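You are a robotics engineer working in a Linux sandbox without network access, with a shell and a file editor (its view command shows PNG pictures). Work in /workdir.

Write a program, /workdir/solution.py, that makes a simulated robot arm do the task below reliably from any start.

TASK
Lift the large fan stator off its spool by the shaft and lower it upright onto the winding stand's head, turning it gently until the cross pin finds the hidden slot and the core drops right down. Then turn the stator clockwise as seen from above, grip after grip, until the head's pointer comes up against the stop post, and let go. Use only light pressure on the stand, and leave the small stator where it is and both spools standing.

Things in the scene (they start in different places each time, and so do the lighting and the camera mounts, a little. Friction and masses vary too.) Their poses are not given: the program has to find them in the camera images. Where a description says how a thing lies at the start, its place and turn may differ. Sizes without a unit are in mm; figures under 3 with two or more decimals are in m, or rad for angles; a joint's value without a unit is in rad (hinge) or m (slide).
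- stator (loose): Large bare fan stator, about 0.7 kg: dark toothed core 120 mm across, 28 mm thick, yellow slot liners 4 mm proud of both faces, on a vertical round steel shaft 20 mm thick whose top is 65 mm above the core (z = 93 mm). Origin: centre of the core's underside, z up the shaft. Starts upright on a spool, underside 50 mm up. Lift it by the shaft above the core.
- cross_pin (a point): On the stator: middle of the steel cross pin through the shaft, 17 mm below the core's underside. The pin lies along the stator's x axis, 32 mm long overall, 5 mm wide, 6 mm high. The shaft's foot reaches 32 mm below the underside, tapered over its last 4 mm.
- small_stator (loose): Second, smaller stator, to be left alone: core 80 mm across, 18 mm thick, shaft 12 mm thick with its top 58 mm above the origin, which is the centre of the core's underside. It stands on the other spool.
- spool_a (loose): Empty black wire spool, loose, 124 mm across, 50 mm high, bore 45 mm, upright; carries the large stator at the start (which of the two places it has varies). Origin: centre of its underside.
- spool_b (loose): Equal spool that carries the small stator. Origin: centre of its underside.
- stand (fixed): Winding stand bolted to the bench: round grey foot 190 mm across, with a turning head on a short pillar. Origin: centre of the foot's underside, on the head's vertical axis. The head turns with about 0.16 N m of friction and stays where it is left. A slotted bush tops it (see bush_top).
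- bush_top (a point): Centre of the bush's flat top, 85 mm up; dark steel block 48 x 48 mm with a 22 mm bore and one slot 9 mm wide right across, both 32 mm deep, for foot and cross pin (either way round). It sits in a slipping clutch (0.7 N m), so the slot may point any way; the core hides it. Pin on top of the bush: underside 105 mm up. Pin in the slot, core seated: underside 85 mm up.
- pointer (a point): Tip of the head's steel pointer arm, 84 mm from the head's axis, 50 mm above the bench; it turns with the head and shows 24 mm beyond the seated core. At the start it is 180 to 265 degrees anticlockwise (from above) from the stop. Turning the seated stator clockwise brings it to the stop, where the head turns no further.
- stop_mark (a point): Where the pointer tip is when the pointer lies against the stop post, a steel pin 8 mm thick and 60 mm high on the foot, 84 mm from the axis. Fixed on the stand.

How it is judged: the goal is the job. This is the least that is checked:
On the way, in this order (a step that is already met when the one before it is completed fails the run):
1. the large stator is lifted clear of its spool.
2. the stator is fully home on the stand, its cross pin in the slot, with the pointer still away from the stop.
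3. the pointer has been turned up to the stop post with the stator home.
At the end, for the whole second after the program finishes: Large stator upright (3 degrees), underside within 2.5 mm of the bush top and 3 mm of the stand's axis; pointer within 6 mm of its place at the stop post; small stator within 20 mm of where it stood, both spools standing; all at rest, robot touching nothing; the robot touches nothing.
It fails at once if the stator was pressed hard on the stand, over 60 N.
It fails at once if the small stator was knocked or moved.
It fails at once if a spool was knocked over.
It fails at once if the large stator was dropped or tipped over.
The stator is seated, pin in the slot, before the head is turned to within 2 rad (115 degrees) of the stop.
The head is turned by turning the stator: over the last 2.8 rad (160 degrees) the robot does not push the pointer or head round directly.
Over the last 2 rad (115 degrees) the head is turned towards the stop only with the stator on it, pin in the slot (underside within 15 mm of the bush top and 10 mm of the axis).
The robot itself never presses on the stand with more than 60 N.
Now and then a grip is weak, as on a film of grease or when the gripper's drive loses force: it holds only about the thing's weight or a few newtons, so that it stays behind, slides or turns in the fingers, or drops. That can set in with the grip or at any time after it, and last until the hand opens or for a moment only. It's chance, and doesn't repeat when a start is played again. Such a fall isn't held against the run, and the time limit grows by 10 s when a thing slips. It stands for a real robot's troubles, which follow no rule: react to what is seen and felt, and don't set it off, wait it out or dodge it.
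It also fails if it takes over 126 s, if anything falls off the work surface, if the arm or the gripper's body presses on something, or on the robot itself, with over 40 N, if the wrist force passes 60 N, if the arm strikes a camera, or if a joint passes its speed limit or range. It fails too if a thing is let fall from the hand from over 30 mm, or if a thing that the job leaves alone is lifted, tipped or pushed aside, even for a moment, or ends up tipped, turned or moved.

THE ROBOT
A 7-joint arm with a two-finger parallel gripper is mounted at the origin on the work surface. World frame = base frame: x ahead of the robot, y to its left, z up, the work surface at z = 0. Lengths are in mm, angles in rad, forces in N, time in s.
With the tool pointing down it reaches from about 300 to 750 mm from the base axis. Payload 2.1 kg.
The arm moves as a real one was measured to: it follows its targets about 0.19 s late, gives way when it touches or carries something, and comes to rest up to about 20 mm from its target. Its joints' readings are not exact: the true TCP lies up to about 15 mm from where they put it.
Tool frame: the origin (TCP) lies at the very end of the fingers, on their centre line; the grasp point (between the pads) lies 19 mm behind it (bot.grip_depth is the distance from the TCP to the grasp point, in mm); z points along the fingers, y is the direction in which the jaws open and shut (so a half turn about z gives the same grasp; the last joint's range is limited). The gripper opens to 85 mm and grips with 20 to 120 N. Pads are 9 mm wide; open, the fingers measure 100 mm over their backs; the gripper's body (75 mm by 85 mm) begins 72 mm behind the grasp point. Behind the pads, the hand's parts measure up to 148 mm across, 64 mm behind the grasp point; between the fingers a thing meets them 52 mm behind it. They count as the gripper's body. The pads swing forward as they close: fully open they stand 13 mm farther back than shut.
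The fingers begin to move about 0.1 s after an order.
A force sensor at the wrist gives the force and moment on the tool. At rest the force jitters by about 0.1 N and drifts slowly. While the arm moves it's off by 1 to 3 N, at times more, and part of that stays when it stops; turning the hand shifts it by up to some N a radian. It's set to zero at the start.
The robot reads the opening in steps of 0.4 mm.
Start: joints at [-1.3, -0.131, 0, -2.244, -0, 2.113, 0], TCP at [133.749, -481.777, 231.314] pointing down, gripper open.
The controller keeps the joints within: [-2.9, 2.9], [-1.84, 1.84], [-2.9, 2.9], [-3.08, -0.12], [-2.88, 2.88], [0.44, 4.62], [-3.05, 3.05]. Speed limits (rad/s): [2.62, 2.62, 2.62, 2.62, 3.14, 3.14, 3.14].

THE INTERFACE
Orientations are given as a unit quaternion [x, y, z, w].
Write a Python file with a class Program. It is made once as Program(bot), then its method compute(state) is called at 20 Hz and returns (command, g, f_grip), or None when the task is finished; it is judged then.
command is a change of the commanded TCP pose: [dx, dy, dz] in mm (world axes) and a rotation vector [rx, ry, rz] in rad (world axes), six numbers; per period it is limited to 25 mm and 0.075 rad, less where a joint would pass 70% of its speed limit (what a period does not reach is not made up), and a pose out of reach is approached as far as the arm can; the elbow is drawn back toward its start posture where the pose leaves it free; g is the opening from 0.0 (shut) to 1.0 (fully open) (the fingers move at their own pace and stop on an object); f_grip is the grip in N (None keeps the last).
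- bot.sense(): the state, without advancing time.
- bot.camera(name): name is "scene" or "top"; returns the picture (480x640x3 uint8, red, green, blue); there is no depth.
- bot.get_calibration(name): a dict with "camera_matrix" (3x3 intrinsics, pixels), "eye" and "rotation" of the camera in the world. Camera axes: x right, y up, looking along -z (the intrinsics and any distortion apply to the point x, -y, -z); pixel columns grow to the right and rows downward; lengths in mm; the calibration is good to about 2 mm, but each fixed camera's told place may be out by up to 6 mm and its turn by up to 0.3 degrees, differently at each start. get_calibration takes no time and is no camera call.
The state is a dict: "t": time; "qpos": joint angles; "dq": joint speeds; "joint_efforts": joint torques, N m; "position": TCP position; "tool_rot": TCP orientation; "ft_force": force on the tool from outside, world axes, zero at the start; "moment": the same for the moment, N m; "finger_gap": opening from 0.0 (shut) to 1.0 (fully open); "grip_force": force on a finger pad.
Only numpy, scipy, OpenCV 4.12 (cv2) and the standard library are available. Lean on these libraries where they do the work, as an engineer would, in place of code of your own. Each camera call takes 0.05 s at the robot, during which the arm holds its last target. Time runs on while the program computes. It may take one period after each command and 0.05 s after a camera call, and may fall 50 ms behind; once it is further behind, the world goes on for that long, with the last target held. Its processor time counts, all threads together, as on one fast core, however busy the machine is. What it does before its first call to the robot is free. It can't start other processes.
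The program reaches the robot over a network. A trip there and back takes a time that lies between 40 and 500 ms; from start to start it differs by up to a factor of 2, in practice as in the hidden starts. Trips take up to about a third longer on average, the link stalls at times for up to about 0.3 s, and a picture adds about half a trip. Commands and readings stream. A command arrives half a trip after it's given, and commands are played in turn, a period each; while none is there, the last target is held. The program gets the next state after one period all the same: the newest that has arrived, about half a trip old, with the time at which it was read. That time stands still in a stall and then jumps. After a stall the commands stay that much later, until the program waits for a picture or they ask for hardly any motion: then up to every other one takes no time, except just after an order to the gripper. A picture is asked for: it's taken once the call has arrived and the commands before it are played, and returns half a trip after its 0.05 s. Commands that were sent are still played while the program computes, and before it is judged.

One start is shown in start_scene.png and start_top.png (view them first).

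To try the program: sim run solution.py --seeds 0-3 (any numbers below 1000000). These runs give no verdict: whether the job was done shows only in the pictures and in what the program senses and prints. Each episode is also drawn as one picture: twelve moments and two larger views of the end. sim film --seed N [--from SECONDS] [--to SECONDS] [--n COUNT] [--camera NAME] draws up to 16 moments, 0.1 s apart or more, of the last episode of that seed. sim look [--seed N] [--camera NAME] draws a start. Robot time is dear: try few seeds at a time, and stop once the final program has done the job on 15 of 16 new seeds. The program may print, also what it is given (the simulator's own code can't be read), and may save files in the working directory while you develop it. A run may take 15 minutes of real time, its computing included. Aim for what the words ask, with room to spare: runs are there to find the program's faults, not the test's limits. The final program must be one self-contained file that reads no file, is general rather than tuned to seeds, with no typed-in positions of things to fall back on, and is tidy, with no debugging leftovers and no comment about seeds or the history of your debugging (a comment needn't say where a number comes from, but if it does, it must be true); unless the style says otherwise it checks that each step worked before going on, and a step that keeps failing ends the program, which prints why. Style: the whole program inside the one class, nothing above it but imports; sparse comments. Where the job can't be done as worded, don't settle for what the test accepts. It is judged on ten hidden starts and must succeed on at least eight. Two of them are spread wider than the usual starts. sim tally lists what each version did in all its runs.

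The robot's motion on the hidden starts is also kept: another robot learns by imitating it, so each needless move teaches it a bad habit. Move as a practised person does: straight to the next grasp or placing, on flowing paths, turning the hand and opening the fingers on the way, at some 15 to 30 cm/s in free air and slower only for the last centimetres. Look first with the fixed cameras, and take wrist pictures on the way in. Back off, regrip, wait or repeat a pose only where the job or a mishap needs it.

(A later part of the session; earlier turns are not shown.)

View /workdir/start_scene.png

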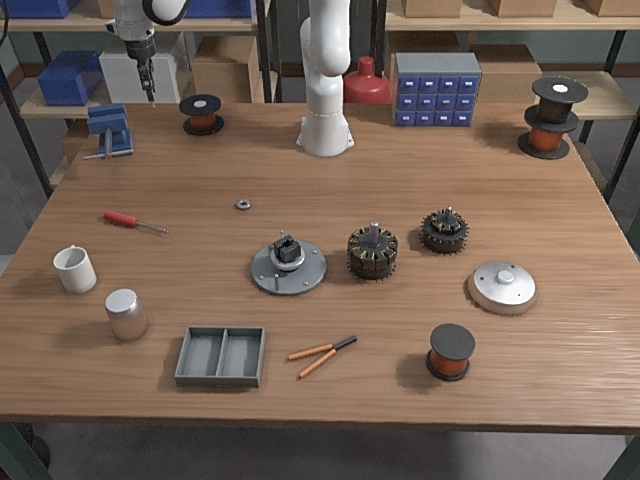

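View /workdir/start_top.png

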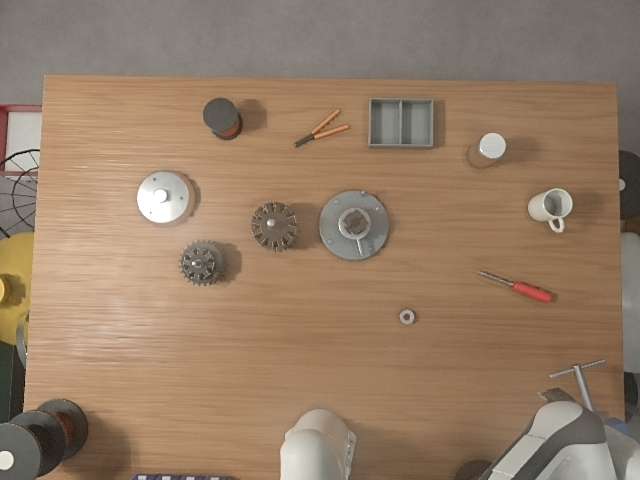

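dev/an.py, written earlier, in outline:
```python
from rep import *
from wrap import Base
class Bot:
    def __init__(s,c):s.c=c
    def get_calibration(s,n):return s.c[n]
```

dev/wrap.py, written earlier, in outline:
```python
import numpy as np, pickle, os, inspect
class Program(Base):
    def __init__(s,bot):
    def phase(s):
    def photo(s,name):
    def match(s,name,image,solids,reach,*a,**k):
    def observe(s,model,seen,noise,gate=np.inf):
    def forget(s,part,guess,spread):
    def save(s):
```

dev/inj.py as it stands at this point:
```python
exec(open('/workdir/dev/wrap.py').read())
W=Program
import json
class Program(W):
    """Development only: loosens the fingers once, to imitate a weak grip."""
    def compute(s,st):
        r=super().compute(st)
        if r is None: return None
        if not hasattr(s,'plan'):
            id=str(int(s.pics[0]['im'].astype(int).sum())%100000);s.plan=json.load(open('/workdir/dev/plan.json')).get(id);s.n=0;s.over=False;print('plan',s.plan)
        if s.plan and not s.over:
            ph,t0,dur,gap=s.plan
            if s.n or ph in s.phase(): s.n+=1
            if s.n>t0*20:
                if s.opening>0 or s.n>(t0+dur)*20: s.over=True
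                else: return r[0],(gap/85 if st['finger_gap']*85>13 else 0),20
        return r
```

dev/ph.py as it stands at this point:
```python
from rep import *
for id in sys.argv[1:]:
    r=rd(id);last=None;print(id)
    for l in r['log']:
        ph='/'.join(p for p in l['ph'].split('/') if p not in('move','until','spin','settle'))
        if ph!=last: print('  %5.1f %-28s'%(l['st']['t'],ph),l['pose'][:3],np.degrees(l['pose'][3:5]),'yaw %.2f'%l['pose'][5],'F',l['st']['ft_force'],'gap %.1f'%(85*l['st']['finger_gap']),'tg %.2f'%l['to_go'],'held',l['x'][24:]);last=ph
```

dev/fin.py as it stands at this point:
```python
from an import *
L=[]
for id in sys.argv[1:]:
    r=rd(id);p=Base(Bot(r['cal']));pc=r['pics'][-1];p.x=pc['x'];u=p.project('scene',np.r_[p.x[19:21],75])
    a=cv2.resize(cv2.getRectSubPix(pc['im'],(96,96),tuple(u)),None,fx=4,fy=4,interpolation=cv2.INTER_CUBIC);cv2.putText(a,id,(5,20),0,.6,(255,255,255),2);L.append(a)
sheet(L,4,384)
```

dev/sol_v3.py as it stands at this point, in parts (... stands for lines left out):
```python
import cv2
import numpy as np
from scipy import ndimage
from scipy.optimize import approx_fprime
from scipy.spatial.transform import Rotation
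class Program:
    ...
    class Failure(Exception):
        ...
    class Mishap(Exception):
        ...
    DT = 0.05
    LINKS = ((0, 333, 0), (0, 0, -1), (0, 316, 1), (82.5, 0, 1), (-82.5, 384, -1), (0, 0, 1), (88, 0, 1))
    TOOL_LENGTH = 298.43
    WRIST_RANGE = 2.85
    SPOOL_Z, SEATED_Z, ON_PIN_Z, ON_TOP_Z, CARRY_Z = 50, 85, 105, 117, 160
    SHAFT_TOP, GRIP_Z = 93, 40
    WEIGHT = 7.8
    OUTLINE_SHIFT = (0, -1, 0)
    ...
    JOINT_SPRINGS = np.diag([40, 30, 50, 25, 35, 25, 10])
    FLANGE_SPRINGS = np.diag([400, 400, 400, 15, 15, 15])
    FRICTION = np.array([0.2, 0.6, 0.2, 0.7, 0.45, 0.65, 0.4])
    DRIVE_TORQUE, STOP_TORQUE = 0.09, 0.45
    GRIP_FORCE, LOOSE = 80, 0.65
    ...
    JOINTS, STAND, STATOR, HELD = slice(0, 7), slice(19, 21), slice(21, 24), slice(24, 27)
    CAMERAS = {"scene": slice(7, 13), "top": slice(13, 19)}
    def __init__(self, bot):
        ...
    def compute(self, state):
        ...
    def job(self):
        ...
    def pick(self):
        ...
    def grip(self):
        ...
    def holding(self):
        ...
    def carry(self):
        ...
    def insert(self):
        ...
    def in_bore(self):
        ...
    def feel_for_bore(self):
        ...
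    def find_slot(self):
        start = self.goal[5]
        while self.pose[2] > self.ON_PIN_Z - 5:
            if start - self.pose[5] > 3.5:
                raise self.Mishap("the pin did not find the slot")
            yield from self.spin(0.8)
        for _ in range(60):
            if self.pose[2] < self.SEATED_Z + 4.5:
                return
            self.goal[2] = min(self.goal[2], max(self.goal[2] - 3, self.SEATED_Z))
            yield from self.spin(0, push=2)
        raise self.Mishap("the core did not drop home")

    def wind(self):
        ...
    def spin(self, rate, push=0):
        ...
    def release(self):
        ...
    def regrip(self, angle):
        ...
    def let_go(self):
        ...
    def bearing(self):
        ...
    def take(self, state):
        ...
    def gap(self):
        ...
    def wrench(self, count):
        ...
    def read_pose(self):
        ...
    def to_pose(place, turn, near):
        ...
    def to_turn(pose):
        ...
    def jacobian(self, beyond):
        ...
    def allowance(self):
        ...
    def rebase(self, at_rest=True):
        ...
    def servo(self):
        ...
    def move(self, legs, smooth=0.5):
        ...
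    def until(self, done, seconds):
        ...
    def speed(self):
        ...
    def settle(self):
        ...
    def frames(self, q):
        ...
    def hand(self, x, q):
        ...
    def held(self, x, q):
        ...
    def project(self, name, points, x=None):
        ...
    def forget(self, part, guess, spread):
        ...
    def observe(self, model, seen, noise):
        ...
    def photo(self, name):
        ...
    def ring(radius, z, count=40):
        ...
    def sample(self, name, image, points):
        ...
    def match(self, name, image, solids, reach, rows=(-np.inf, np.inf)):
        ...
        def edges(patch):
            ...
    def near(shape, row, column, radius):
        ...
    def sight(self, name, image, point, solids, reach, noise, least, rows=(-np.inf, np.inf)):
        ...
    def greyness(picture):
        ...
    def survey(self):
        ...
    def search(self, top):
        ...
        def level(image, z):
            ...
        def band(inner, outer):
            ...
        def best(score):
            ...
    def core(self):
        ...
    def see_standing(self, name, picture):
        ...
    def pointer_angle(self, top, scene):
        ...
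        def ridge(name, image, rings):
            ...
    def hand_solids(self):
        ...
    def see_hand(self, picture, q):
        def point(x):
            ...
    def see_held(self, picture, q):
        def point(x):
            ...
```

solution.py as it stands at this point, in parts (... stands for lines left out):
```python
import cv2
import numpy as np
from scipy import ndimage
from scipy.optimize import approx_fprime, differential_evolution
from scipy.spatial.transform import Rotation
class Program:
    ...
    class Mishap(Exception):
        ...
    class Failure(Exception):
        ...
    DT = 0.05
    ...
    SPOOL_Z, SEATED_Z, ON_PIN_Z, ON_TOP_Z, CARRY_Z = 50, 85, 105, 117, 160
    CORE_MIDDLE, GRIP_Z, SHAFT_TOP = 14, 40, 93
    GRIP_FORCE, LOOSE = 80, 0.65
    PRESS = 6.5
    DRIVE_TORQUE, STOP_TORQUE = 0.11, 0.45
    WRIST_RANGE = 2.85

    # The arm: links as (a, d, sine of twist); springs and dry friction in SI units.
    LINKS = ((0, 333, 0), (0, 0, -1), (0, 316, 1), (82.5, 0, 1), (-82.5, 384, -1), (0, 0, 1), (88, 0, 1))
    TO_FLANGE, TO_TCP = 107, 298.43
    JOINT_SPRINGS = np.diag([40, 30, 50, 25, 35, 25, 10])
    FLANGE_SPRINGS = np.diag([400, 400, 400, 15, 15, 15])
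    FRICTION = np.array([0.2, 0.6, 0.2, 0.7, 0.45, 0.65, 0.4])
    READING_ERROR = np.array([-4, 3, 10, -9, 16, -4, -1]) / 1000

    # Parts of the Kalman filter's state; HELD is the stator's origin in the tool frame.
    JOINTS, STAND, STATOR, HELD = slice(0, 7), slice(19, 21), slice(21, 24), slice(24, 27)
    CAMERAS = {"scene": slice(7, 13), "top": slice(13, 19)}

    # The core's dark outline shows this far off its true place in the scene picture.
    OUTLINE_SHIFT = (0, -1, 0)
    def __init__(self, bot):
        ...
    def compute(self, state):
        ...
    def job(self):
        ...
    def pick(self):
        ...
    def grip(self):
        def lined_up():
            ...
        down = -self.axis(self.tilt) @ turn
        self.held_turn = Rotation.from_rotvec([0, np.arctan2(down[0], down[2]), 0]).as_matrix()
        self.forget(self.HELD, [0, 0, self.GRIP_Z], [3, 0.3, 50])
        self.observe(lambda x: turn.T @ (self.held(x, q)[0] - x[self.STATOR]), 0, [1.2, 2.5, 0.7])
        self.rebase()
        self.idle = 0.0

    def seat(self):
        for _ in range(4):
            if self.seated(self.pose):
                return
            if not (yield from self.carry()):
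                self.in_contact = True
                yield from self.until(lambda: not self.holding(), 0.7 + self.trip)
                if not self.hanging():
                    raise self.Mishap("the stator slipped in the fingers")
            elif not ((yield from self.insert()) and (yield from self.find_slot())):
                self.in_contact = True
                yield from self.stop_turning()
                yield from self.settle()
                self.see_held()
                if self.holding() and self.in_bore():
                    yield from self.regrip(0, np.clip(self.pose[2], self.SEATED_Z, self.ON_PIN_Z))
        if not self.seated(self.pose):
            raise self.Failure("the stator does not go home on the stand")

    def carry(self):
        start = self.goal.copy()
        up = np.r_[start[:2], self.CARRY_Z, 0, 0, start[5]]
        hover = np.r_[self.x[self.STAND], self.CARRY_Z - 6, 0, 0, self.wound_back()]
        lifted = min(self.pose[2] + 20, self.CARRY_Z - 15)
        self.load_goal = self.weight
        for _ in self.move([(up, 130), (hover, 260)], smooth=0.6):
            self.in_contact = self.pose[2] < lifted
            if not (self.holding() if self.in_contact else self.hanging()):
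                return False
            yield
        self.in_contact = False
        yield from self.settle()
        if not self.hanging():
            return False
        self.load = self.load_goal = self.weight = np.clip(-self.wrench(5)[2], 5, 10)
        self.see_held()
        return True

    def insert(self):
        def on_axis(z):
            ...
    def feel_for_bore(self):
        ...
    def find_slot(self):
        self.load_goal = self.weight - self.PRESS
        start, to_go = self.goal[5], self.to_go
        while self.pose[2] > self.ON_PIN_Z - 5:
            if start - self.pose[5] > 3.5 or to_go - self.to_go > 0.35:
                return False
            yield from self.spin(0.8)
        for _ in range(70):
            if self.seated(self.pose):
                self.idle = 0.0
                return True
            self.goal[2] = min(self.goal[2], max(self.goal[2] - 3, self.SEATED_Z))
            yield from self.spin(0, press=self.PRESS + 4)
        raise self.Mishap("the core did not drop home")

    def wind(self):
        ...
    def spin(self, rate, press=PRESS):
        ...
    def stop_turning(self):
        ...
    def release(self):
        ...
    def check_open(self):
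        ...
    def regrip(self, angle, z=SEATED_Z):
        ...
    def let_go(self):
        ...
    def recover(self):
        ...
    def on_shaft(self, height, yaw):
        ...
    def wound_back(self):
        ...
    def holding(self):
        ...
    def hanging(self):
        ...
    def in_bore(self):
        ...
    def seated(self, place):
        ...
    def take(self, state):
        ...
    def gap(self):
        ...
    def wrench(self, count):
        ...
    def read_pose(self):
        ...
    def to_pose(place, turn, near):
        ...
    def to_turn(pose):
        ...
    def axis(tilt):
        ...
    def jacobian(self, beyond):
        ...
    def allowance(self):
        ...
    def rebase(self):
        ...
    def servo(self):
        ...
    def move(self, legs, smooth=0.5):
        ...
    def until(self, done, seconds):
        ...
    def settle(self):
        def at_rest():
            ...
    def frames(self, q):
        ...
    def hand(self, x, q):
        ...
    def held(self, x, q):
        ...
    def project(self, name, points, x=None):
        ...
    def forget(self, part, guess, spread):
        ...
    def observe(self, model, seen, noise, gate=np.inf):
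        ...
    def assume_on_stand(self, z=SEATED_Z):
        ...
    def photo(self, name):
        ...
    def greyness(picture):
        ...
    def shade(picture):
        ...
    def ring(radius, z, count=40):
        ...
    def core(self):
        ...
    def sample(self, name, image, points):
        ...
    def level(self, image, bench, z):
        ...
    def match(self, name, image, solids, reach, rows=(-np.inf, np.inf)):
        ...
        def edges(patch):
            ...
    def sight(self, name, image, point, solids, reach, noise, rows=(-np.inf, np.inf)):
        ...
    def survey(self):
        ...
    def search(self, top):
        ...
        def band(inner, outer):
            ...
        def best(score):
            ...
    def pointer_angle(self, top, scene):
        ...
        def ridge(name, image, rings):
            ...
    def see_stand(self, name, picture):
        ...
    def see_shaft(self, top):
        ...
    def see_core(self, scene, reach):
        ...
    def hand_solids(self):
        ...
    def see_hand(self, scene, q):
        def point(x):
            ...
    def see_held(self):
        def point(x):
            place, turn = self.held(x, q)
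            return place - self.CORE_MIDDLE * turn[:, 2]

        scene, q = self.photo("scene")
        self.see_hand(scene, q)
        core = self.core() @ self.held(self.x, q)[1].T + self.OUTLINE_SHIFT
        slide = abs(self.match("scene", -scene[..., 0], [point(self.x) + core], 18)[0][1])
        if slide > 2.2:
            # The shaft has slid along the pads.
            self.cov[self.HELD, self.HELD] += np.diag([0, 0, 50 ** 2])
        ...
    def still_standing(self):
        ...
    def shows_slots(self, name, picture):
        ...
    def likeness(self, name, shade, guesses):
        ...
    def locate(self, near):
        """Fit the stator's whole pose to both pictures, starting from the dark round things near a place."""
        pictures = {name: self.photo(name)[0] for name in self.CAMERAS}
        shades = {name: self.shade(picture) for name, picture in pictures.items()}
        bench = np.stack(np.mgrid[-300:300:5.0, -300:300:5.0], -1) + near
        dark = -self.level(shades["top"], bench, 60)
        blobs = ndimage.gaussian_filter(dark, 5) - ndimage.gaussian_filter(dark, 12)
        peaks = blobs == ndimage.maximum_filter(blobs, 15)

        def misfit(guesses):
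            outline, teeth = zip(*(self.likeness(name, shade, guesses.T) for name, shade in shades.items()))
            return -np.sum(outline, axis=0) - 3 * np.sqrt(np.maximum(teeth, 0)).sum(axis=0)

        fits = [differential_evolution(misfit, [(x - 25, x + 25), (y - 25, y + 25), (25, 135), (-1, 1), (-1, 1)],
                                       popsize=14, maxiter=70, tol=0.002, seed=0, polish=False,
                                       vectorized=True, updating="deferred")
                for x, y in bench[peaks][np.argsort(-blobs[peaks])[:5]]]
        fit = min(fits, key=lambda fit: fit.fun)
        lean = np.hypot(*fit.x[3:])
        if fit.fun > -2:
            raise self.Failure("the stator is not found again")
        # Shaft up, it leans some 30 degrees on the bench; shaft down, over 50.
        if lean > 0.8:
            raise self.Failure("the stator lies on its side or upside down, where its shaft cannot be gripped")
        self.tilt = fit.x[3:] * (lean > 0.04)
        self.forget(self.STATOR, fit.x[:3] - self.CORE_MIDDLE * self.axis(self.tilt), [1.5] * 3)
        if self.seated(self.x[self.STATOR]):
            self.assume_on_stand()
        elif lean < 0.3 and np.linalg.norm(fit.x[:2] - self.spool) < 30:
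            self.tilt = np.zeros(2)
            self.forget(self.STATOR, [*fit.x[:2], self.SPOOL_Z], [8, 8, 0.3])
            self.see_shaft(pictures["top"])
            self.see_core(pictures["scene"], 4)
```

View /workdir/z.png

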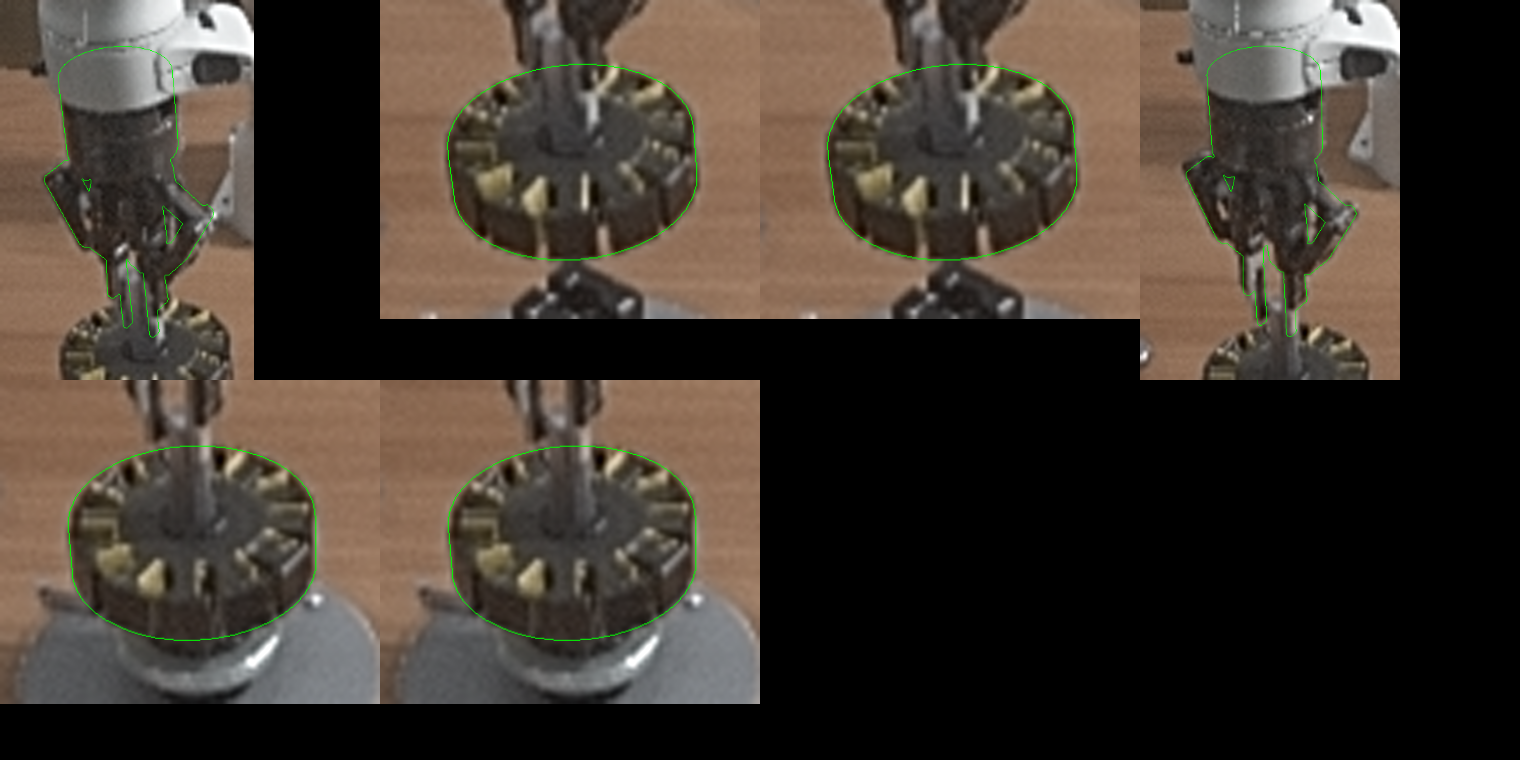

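```bash
cd /workdir/dev && cp ../solution.py sol_v4.py && python3 - <<'E'
from an import *
from scipy import ndimage
import wrap
r=rd('d1864');p=Base(Bot(r['cal']));p.x=r['pics'][6]['x'].copy();p.spool=p.x[21:23].copy()
near=np.array([466,-104.]);sh=p.shade(r['pics'][7]['im'].astype(np.float32))
bench = np.stack(np.mgrid[-300:300:5.0, -300:300:5.0], -1) + near
dark = -p.level(sh, bench, 60)
blobs = ndimage.gaussian_filter(dark, 5) - ndimage.gaussian_filter(dark, 12)
peaks = blobs == ndimage.maximum_filter(blobs, 15)
o=np.argsort(-blobs[peaks])[:8];print(np.c_[bench[peaks][o],blobs[peaks][o]],p.x[19:21])
de=wrap._ns['differential_evolution'];F=[]
def de2(*a,**k):
    r=de(*a,**k);print(r.x,r.fun,r.nit);return r
wrap._ns['differential_evolution']=de2
p.photo=lambda n:(r['pics'][{'scene':6,'top':7}[n]]['im'].astype(np.float32),0)
try:p.locate(near)
except Exception as e:print(e)
E
```

```text
[[ 616.     16.      0.37]
 [ 496.    191.      0.3 ]
 [ 466.   -139.      0.23]
 [ 491.   -279.      0.09]
 [ 761.      1.      0.07]
 [ 761.   -224.      0.07]
 [ 731.   -404.      0.06]
 [ 311.   -259.      0.06]] [ 462.88 -102.69]
[623.04   8.61  26.71   0.46   0.07] -1.1164244413375854 54
[492.64 211.94  70.95  -0.21  -0.73] -1.2095105648040771 70
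[ 465.03 -114.03   34.48   -0.23   -0.16] -1.7509841918945312 70
[ 493.17 -255.14   99.74   -0.59    0.42] -0.40793928503990173 70
[740.03  -8.92 123.48   0.35  -0.24] -0.8930726051330566 70
the stator is not found again
```

```bash
cd /workdir/dev && python3 - <<'E'
from an import *
r=rd('d1864');print(r['cal']['top']['eye'],r['cal']['scene']['eye'])
cv2.imwrite('../z.png',cv2.resize(r['pics'][7]['im'],None,fx=2,fy=2,interpolation=2)[...,::-1])
E
```

View /workdir/z.png

```text
[ 434.99   12.58 1231.94] [1551.23   58.35  987.88]
```

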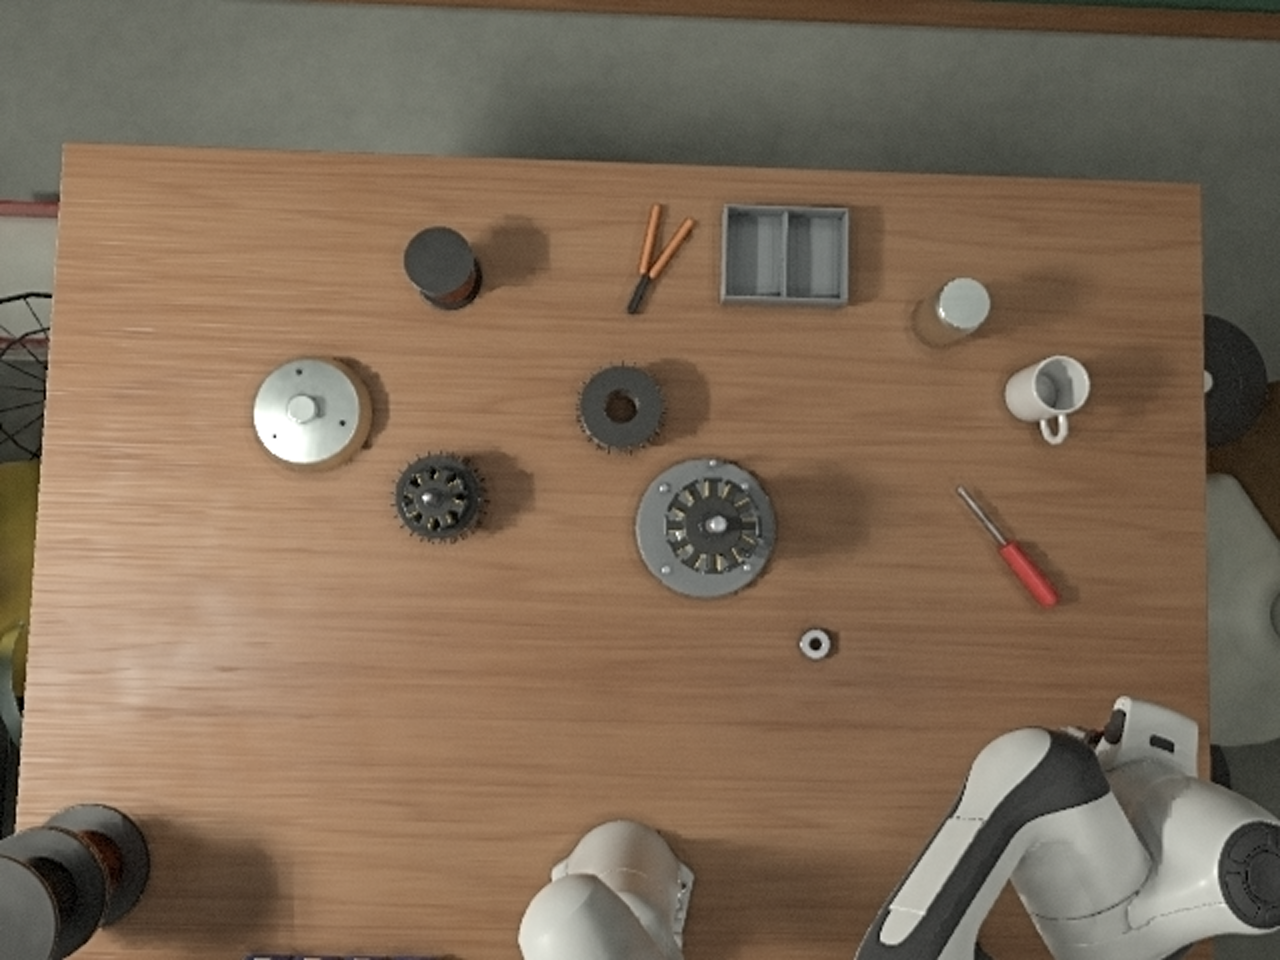

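```bash
cd /workdir && python3 - <<'E'
exec(open('dev/ed.py').read())
rep("np.diag([0, 0, 50 ** 2])","np.diag([4, 4, 50]) ** 2")
rep('''"""Fit the stator's whole pose to both pictures, starting from the dark round things near a place."""''','''"""Fit the stator's whole pose to both pictures: on stand or spool, or as a dark round thing near a place."""''')
between("        fits = [differential_evolution","        fit = min(fits",'''        boxes = [([*self.x[self.STAND], 114, 0, 0], [12, 12, 20, 0.25, 0.25]),
                 ([*self.spool, 70, 0, 0], [20, 20, 12, 0.3, 0.3])]
        boxes += [([*place, 70, 0, 0], [30, 30, 45, 1, 1]) for place in bench[peaks][np.argsort(-blobs[peaks])[:5]]]
        fits = [differential_evolution(misfit, np.c_[np.subtract(middle, half), np.add(middle, half)], popsize=14,
                                       maxiter=70, tol=0.002, seed=0, polish=False, vectorized=True,
                                       updating="deferred") for middle, half in boxes]
''')
done()
E
sed -n 700,740p solution.py
cd dev && python3 - <<'E'
from an import *
import wrap,time
de=wrap._ns['differential_evolution'];F=[]
def de2(*a,**k):
    r=de(*a,**k);F.append(r);return r
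wrap._ns['differential_evolution']=de2
def test(tag,r,it,isc,x,near):
    p=Base(Bot(r['cal']));p.x=x.copy();p.spool=r['pics'][2]['x'][21:23];F.clear();t=time.process_time()
    p.photo=lambda n:(r['pics'][{'scene':isc,'top':it}[n]]['im'].astype(np.float32),0)
    try:p.locate(near)
    except p.Failure as e:print(e)
    print(tag,'%.1fs'%(time.process_time()-t),p.x[21:24],np.degrees(p.tilt),[round(-f.fun,2) for f in F],min(F,key=lambda f:f.fun).x)
r=rd('d1864');test('d1864',r,7,6,r['pics'][6]['x'],np.array([466,-104.]))
for id in('d78100','d47687'):
    r=rd(id);x=r['pics'][-1]['x'];test(id,r,-2,-1,x,x[19:21]+[0,120])
for id in '1018 23672 31556 49229 8975 80944'.split():
    r=rd(id);x=r['pics'][2]['x'];test(id,r,0,1,x,x[21:23]);print('   true',x[21:24])
E
```

```text
        waves = abs(np.fft.rfft(slots, axis=1)) / 72
        teeth = np.hypot(waves[:, 12], waves[:, 24]) - waves[:, [9, 10, 14, 15]].mean(axis=1)
        return np.tanh(np.maximum(outside - inside, 0) / 0.4).mean(axis=1), teeth

    def locate(self, near):
        """Fit the stator's whole pose to both pictures: on stand or spool, or as a dark round thing near a place."""
        pictures = {name: self.photo(name)[0] for name in self.CAMERAS}
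        shades = {name: self.shade(picture) for name, picture in pictures.items()}
        bench = np.stack(np.mgrid[-300:300:5.0, -300:300:5.0], -1) + near
        dark = -self.level(shades["top"], bench, 60)
        blobs = ndimage.gaussian_filter(dark, 5) - ndimage.gaussian_filter(dark, 12)
        peaks = blobs == ndimage.maximum_filter(blobs, 15)

        def misfit(guesses):
            outline, teeth = zip(*(self.likeness(name, shade, guesses.T) for name, shade in shades.items()))
            return -np.sum(outline, axis=0) - 3 * np.sqrt(np.maximum(teeth, 0)).sum(axis=0)

        boxes = [([*self.x[self.STAND], 114, 0, 0], [12, 12, 20, 0.25, 0.25]),
                 ([*self.spool, 70, 0, 0], [20, 20, 12, 0.3, 0.3])]
        boxes += [([*place, 70, 0, 0], [30, 30, 45, 1, 1]) for place in bench[peaks][np.argsort(-blobs[peaks])[:5]]]
        fits = [differential_evolution(misfit, np.c_[np.subtract(middle, half), np.add(middle, half)], popsize=14,
                                       maxiter=70, tol=0.002, seed=0, polish=False, vectorized=True,
                                       updating="deferred") for middle, half in boxes]
        fit = min(fits, key=lambda fit: fit.fun)
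        lean = np.hypot(*fit.x[3:])
        if fit.fun > -2:
            raise self.Failure("the stator is not found again")
        # Shaft up, it leans some 30 degrees on the bench; shaft down, over 50.
        if lean > 0.8:
            raise self.Failure("the stator lies on its side or upside down, where its shaft cannot be gripped")
        self.tilt = fit.x[3:] * (lean > 0.04)
        self.forget(self.STATOR, fit.x[:3] - self.CORE_MIDDLE * self.axis(self.tilt), [1.5] * 3)
        if self.seated(self.x[self.STATOR]):
            self.assume_on_stand()
        elif lean < 0.3 and np.linalg.norm(fit.x[:2] - self.spool) < 30:
            self.tilt = np.zeros(2)
            self.forget(self.STATOR, [*fit.x[:2], self.SPOOL_Z], [8, 8, 0.3])
            self.see_shaft(pictures["top"])
            self.see_core(pictures["scene"], 4)
d1864 2.0s [ 462.88 -102.69   85.  ] [0. 0.] [np.float64(2.92), np.float64(0.95), np.float64(1.14), np.float64(1.22), np.float64(2.2), np.float64(0.54), np.float64(0.88)] [ 462.86 -101.55   99.34    0.01    0.  ]
d78100 1.9s [508.71 -52.91  29.02] [21.41 22.9 ] [np.float64(0.89), np.float64(0.91), np.float64(3.21), np.float64(1.9), np.float64(1.29), np.float64(1.16), np.float64(0.99)] [514.03 -57.88  40.97   0.37   0.4 ]
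the stator lies on its side or upside down, where its shaft cannot be gripped
d47687 2.0s [572.42  90.03  50.05] [0. 0.] [np.float64(0.88), np.float64(0.97), np.float64(3.36), np.float64(0.7), np.float64(1.48), np.float64(1.08), np.float64(0.87)] [ 568.56 -199.36   57.5    -0.84    0.57]
1018 2.5s [448.77 385.09  50.01] [0. 0.] [np.float64(0.95), np.float64(2.97), np.float64(2.22), np.float64(0.78), np.float64(0.47), np.float64(0.39), np.float64(0.32)] [449.62 383.68  67.24  -0.03   0.04]
   true [449.31 384.7   50.04]
23672 2.1s [537.06 244.75  50.  ] [0. 0.] [np.float64(0.82), np.float64(3.41), np.float64(2.03), np.float64(1.06), np.float64(3.41), np.float64(0.83), np.float64(0.94)] [536.49 244.22  63.31   0.01   0.04]
   true [536.99 245.06  50.04]
31556 2.3s [534.24  87.91  50.  ] [0. 0.] [np.float64(0.82), np.float64(3.15), np.float64(1.85), np.float64(1.37), np.float64(3.15), np.float64(1.32), np.float64(0.84)] [533.67  86.6   62.8   -0.04   0.03]
   true [534.44  88.17  49.98]
49229 2.2s [504.75 211.41  50.01] [0. 0.] [np.float64(0.94), np.float64(3.21), np.float64(3.21), np.float64(2.06), np.float64(0.83), np.float64(0.79), np.float64(0.76)] [505.38 210.44  66.65   0.     0.04]
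   true [505.11 210.68  50.04]
8975 2.3s [554.9  168.48  50.  ] [0. 0.] [np.float64(0.79), np.float64(2.66), np.float64(1.77), np.float64(1.23), np.float64(2.66), np.float64(0.91), np.float64(0.86)] [555.01 167.87  63.78  -0.02  -0.  ]
   true [554.91 168.54  49.98]
80944 2.7s [562.54 278.71  50.01] [0. 0.] [np.float64(0.8), np.float64(3.11), np.float64(2.2), np.float64(3.11), np.float64(0.75), np.float64(0.83), np.float64(0.47)] [561.79 278.78  64.84   0.07   0.04]
   true [563.9  277.86  50.03]
```

```bash
cd /workdir && python3 - <<'E'
exec(open('dev/ed.py').read())
rep("if fit.fun > -2:","if fit.fun > -2.4:")
between("    def seat(self):","    def carry(self):",'''    def seat(self):
        on_pin = False
        for _ in range(4):
            if self.seated(self.pose):
                return
            if not (on_pin or (yield from self.carry())):
                self.in_contact = True
                yield from self.until(lambda: not self.holding(), 0.7 + self.trip)
                if not self.hanging():
                    raise self.Mishap("the stator slipped in the fingers")
            elif not ((on_pin or (yield from self.insert())) and (yield from self.find_slot())):
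                self.in_contact = True
                yield from self.stop_turning()
                yield from self.settle()
                self.see_held()
                standing = self.holding() and self.in_bore()
                if standing:
                    yield from self.regrip(np.inf, np.clip(self.pose[2], self.SEATED_Z, self.ON_PIN_Z))
                # Try once more where it stands; after that, lift it out and start afresh.
                on_pin = standing and not on_pin
        if not self.seated(self.pose):
            raise self.Failure("the stator does not go home on the stand")

''')
done()
E
echo '{"1864":["insert",0.9,99,20.2],"23672":["find_slot",0.1,99,21]}' > dev/plan.json
sim run dev/inj.py --seeds 8; sim run dev/inj.py --seeds 5; cd dev; python3 ph.py 1864 23672; python3 fin.py 1864 23672
```

View /workdir/z.png

```text
seed 8: ran (25.77 s, 0.29 s of it while the program computed)
  peaks (forces smoothed over 0.04 s; joint_speed as a share of its limit): {'wrist_N': 9.34, 'joint_speed': 0.54}
  printed:
    plan ['insert', 0.9, 99, 20.2]
    id 1864 to_go -0.23 t 24.3 ['regrip']
seed 8 drawn, picture: /workdir/pics/film_36_8.png
1 run
seed 5: ran (53.56 s, 1.19 s of it while the program computed)
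  peaks (forces smoothed over 0.04 s; joint_speed as a share of its limit): {'wrist_N': 14.08, 'joint_speed': 0.42}
  printed:
    plan ['find_slot', 0.1, 99, 21]
    Mishap: the core did not drop home
    id 23672 to_go -0.16 t 52.0 ['recover', 'regrip']
seed 5 drawn, picture: /workdir/pics/film_37_5.png
1 run
1864
    0.0 pick                         [ 138.23 -474.84  223.66] [ 1.26 -0.39] yaw -1.30 F [0. 0. 0.] gap 84.8 tg 4.49 held [0. 0. 0.]
    7.3 pick/grip                    [612.38  15.65 111.23] [-0.18  1.49] yaw 1.61 F [ 1.19  0.61 -1.13] gap 63.7 tg 4.49 held [0. 0. 0.]
    8.1 seat/carry                   [616.72  16.28  50.02] [-0.03  0.77] yaw 1.61 F [ 0.7   1.15 -4.22] gap 17.5 tg 4.49 held [ 0.5   0.02 42.41]
   10.8 seat/insert                  [458.68 -98.92 152.73] [1.49 0.83] yaw 2.63 F [ 0.11  1.65 -8.14] gap 17.5 tg 4.49 held [ 1.47  0.06 42.22]
   13.0 seat                         [ 467.04 -102.45  126.78] [-0.64 -0.8 ] yaw 2.63 F [-2.69  3.55 -0.78] gap 20.3 tg 4.49 held [ 1.47  0.06 42.22]
   13.3 seat/regrip/release          [ 469.94 -105.01  161.18] [-0.92 -1.44] yaw 2.63 F [ 0.49  1.62 -0.09] gap 20.3 tg 4.49 held [0. 0. 0.]
   14.0 seat/regrip                  [ 469.94 -105.03  161.19] [-0.92 -1.44] yaw 2.63 F [0.4  1.81 0.27] gap 20.3 tg 4.49 held [0. 0. 0.]
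   14.9 seat/regrip/grip             [ 466.99 -104.39  152.57] [-0.74 -1.05] yaw 2.63 F [-0.03  1.22 -0.69] gap 55.3 tg 4.49 held [0. 0. 0.]
   15.8 wind                         [ 463.19 -102.14   89.31] [ 0.05 -0.02] yaw 2.63 F [-2.91  0.29 10.66] gap 17.9 tg 4.49 held [-0.05 -0.01 38.92]
   20.7 wind/stop_turning            [ 463.15 -101.08   85.99] [-0.34  0.12] yaw -2.07 F [ 0.84 -0.17 -3.48] gap 17.5 tg -0.01 held [ 0.28  0.09 42.74]
   20.8 let_go/release               [ 463.45 -100.61  128.71] [-0.33  0.12] yaw -2.09 F [ 0.36 -0.09 -3.06] gap 17.5 tg -0.03 held [0. 0. 0.]
   21.0 let_go                       [ 463.47 -100.63  128.72] [-0.33  0.12] yaw -2.14 F [ 0.69 -0.68 -2.62] gap 17.5 tg -0.08 held [0. 0. 0.]
23672
    0.0 pick                         [ 138.22 -474.83  223.67] [ 1.26 -0.39] yaw -1.30 F [0. 0. 0.] gap 84.8 tg 3.32 held [0. 0. 0.]
    7.3 pick/grip                    [531.33 241.11 106.68] [-0.77  0.97] yaw 1.38 F [-0.39 -0.88 -0.16] gap 63.7 tg 3.32 held [0. 0. 0.]
    9.0 seat/carry                   [536.09 245.29  50.04] [0.01 0.03] yaw 1.36 F [-4.51 -2.47 15.5 ] gap 18.3 tg 3.32 held [-0.11  0.   38.59]
   12.9 seat/insert                  [ 502.31 -265.16  156.02] [1.09 0.22] yaw 2.36 F [ 0.43 -1.12 -6.12] gap 17.5 tg 3.32 held [-1.19 -0.03 38.8 ]
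   15.2 seat/find_slot               [ 499.21 -267.73  109.86] [0.05 0.14] yaw 2.36 F [-0.19 -0.72 -5.66] gap 17.5 tg 3.32 held [-1.19 -0.03 38.8 ]
   19.8 recover/release              [ 499.93 -267.2   132.23] [ 0.07 -0.47] yaw 1.56 F [-1.01 -0.36  8.03] gap 21.1 tg 3.32 held [0. 0. 0.]
   19.9 recover/check_open           [ 499.92 -267.22  132.25] [ 0.07 -0.47] yaw 1.56 F [-0.94 -0.46  7.92] gap 21.1 tg 3.32 held [0. 0. 0.]
   20.4 recover                      [ 499.69 -267.08  131.71] [ 0.07 -0.48] yaw 1.56 F [-0.05 -1.24  4.45] gap 30.7 tg 3.32 held [0. 0. 0.]
   25.2 pick                         [ 124.85 -458.9   251.61] [-0.73 -0.26] yaw 0.28 F [ 0.01 -0.94 -0.05] gap 84.8 tg 3.32 held [0. 0. 0.]
   31.6 pick/grip                    [ 492.25 -268.39  161.17] [-0.03  1.64] yaw 1.87 F [-0.39 -1.4  -0.4 ] gap 63.7 tg 3.32 held [0. 0. 0.]
   32.9 seat/carry                   [ 498.93 -268.98  105.15] [-0.23  0.77] yaw 1.87 F [-0.02 -1.43  1.96] gap 17.9 tg 3.32 held [ 0.61  0.01 40.23]
   34.6 seat/insert                  [ 498.98 -268.11  151.12] [0.04 0.14] yaw 2.36 F [ 0.56 -0.31 -6.38] gap 17.5 tg 3.32 held [ 1.3   0.04 40.8 ]
   36.9 seat/find_slot               [ 499.03 -267.9   110.31] [ 0.08 -0.13] yaw 2.36 F [ 0.24 -1.51 -5.35] gap 17.5 tg 3.32 held [ 1.3   0.04 40.8 ]
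   41.9 wind                         [ 501.51 -267.6    88.49] [-0.77 -0.13] yaw -0.99 F [ 0.11 -0.3  -3.07] gap 17.5 tg 2.97 held [ 1.3   0.04 40.8 ]
   44.0 wind/regrip/release          [ 500.38 -269.09  125.11] [-0.75  0.12] yaw -2.90 F [-1.71  0.62  2.46] gap 17.5 tg 1.07 held [0. 0. 0.]
   44.2 wind/regrip                  [ 500.2  -269.1   125.05] [-0.77  0.17] yaw -3.09 F [-2.25  0.48  4.28] gap 17.5 tg 0.88 held [0. 0. 0.]
   45.3 wind/regrip/grip             [ 501.63 -267.46  121.04] [ 0.06 -0.3 ] yaw -2.79 F [ 0.17 -0.32 -0.53] gap 55.3 tg 0.63 held [0. 0. 0.]
   47.5 wind                         [ 500.75 -268.48   85.  ] [-0.24 -0.25] yaw -2.33 F [ 1.11  0.18 -0.06] gap 17.5 tg 0.63 held [ 1.2   0.   40.08]
   49.0 wind/stop_turning            [ 499.84 -268.99   85.04] [-0.47  0.14] yaw -2.96 F [ 1.79 -0.57 -1.75] gap 17.5 tg 0.02 held [ 0.92  0.03 40.06]
   49.1 let_go/release               [ 500.56 -268.55  125.11] [-0.43 -0.23] yaw -2.99 F [ 2.37 -0.22 -1.55] gap 17.5 tg -0.01 held [0. 0. 0.]
   49.3 let_go                       [ 500.53 -268.6   125.13] [-0.46 -0.21] yaw -3.04 F [ 2.16 -0.85 -2.17] gap 17.5 tg -0.06 held [0. 0. 0.]
```

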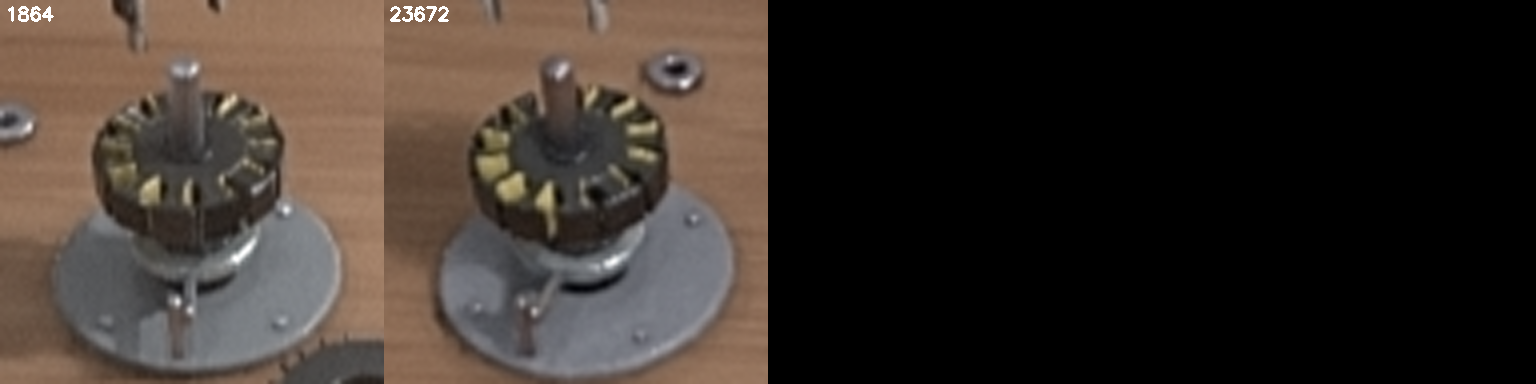

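```bash
cd /workdir && python3 - <<'E'
exec(open('dev/ed.py').read())
rep('''        raise self.Mishap("the core did not drop home")''','''        return False''')
rep('''        for _ in range(70):
            if self.seated''','''        for _ in range(60):
            if self.seated''')
rep('''    READING_ERROR =''','''    # The joint readings' typical errors; the filter refines them from the pictures.
    READING_ERROR =''')
done()
E
awk 'length>120{print FILENAME": "FNR}' solution.py; python3 -m pyflakes solution.py 2>&1 | head; sim run dev/inj.py --seeds 5; cd dev; python3 ph.py 23672; python3 fin.py 23672
```

View /workdir/z.png

```text
seed 5: ran (37.1 s, 0.38 s of it while the program computed)
  peaks (forces smoothed over 0.04 s; joint_speed as a share of its limit): {'wrist_N': 13.18, 'joint_speed': 0.42}
  printed:
    plan ['find_slot', 0.1, 99, 21]
    id 23672 to_go -0.14 t 35.7 ['regrip']
seed 5 drawn, picture: /workdir/pics/film_38_5.png
1 run
23672
    0.0 pick                         [ 138.22 -474.83  223.67] [ 1.26 -0.39] yaw -1.30 F [0. 0. 0.] gap 84.8 tg 3.32 held [0. 0. 0.]
    7.2 pick/grip                    [531.47 241.01 107.34] [-0.82  1.05] yaw 1.38 F [ 0.31 -1.47  0.74] gap 63.7 tg 3.32 held [0. 0. 0.]
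    8.9 seat/carry                   [536.46 245.41  50.04] [0.01 0.04] yaw 1.36 F [ 0.5  -0.8   3.24] gap 17.5 tg 3.32 held [-0.44  0.   38.72]
   12.8 seat/insert                  [ 502.39 -265.11  155.67] [1.07 0.26] yaw 2.36 F [ 0.27 -1.07 -5.99] gap 17.5 tg 3.32 held [-1.46 -0.02 38.88]
   15.3 seat/find_slot               [ 499.29 -267.45  110.84] [0.06 0.14] yaw 2.37 F [-0.29 -0.55 -5.95] gap 17.5 tg 3.32 held [-1.46 -0.02 38.88]
   19.4 seat/regrip/release          [ 500.53 -266.69  132.65] [ 0.13 -0.52] yaw 1.56 F [-0.94 -0.28  7.84] gap 21.1 tg 3.32 held [0. 0. 0.]
   20.1 seat/regrip                  [ 500.55 -266.67  132.67] [ 0.13 -0.52] yaw 1.56 F [-1.06 -0.28  8.02] gap 21.1 tg 3.32 held [0. 0. 0.]
   21.0 seat/regrip/grip             [ 497.35 -265.49  128.76] [-0.13 -0.1 ] yaw 1.91 F [-0.31 -0.87  2.31] gap 55.3 tg 3.32 held [0. 0. 0.]
   22.0 seat/find_slot               [ 500.77 -266.98  105.  ] [-0.3   0.31] yaw 2.36 F [ 1.04 -0.82 -0.75] gap 17.5 tg 3.32 held [ 1.56 -0.01 35.19]
   26.9 wind                         [ 500.07 -267.84   88.32] [-0.92  0.34] yaw -0.95 F [ 1.58  1.07 -3.83] gap 17.5 tg 2.93 held [ 1.56 -0.01 35.19]
   29.1 wind/regrip/release          [ 501.09 -266.69  120.57] [-1.02  0.28] yaw -2.94 F [ 1.42 -0.18 -1.39] gap 17.5 tg 0.95 held [0. 0. 0.]
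   29.3 wind/regrip                  [ 501.16 -266.85  120.57] [-1.01  0.29] yaw -3.13 F [ 1.26  0.39 -0.83] gap 17.5 tg 0.76 held [0. 0. 0.]
   30.3 wind/regrip/grip             [ 499.65 -268.21  119.37] [-0.4   0.21] yaw -2.86 F [ 0.09 -1.08  0.19] gap 55.3 tg 0.53 held [0. 0. 0.]
   31.1 wind                         [ 501.38 -268.26   85.01] [-0.3  -0.26] yaw -2.42 F [-0.44  0.27 -4.4 ] gap 17.5 tg 0.53 held [ 2.28  0.02 39.86]
   32.6 wind/stop_turning            [ 500.67 -268.4    84.87] [-0.16 -0.07] yaw -2.96 F [ 0.94 -0.66 -1.26] gap 17.5 tg 0.03 held [ 2.43  0.04 39.79]
   32.7 let_go/release               [ 502.69 -268.07  124.71] [-0.08 -0.6 ] yaw -2.99 F [ 0.85 -0.61 -0.9 ] gap 17.5 tg 0.00 held [0. 0. 0.]
   32.8 let_go                       [ 502.71 -268.19  124.66] [-0.1  -0.58] yaw -3.03 F [ 0.68 -0.64 -0.93] gap 17.5 tg -0.04 held [0. 0. 0.]
```

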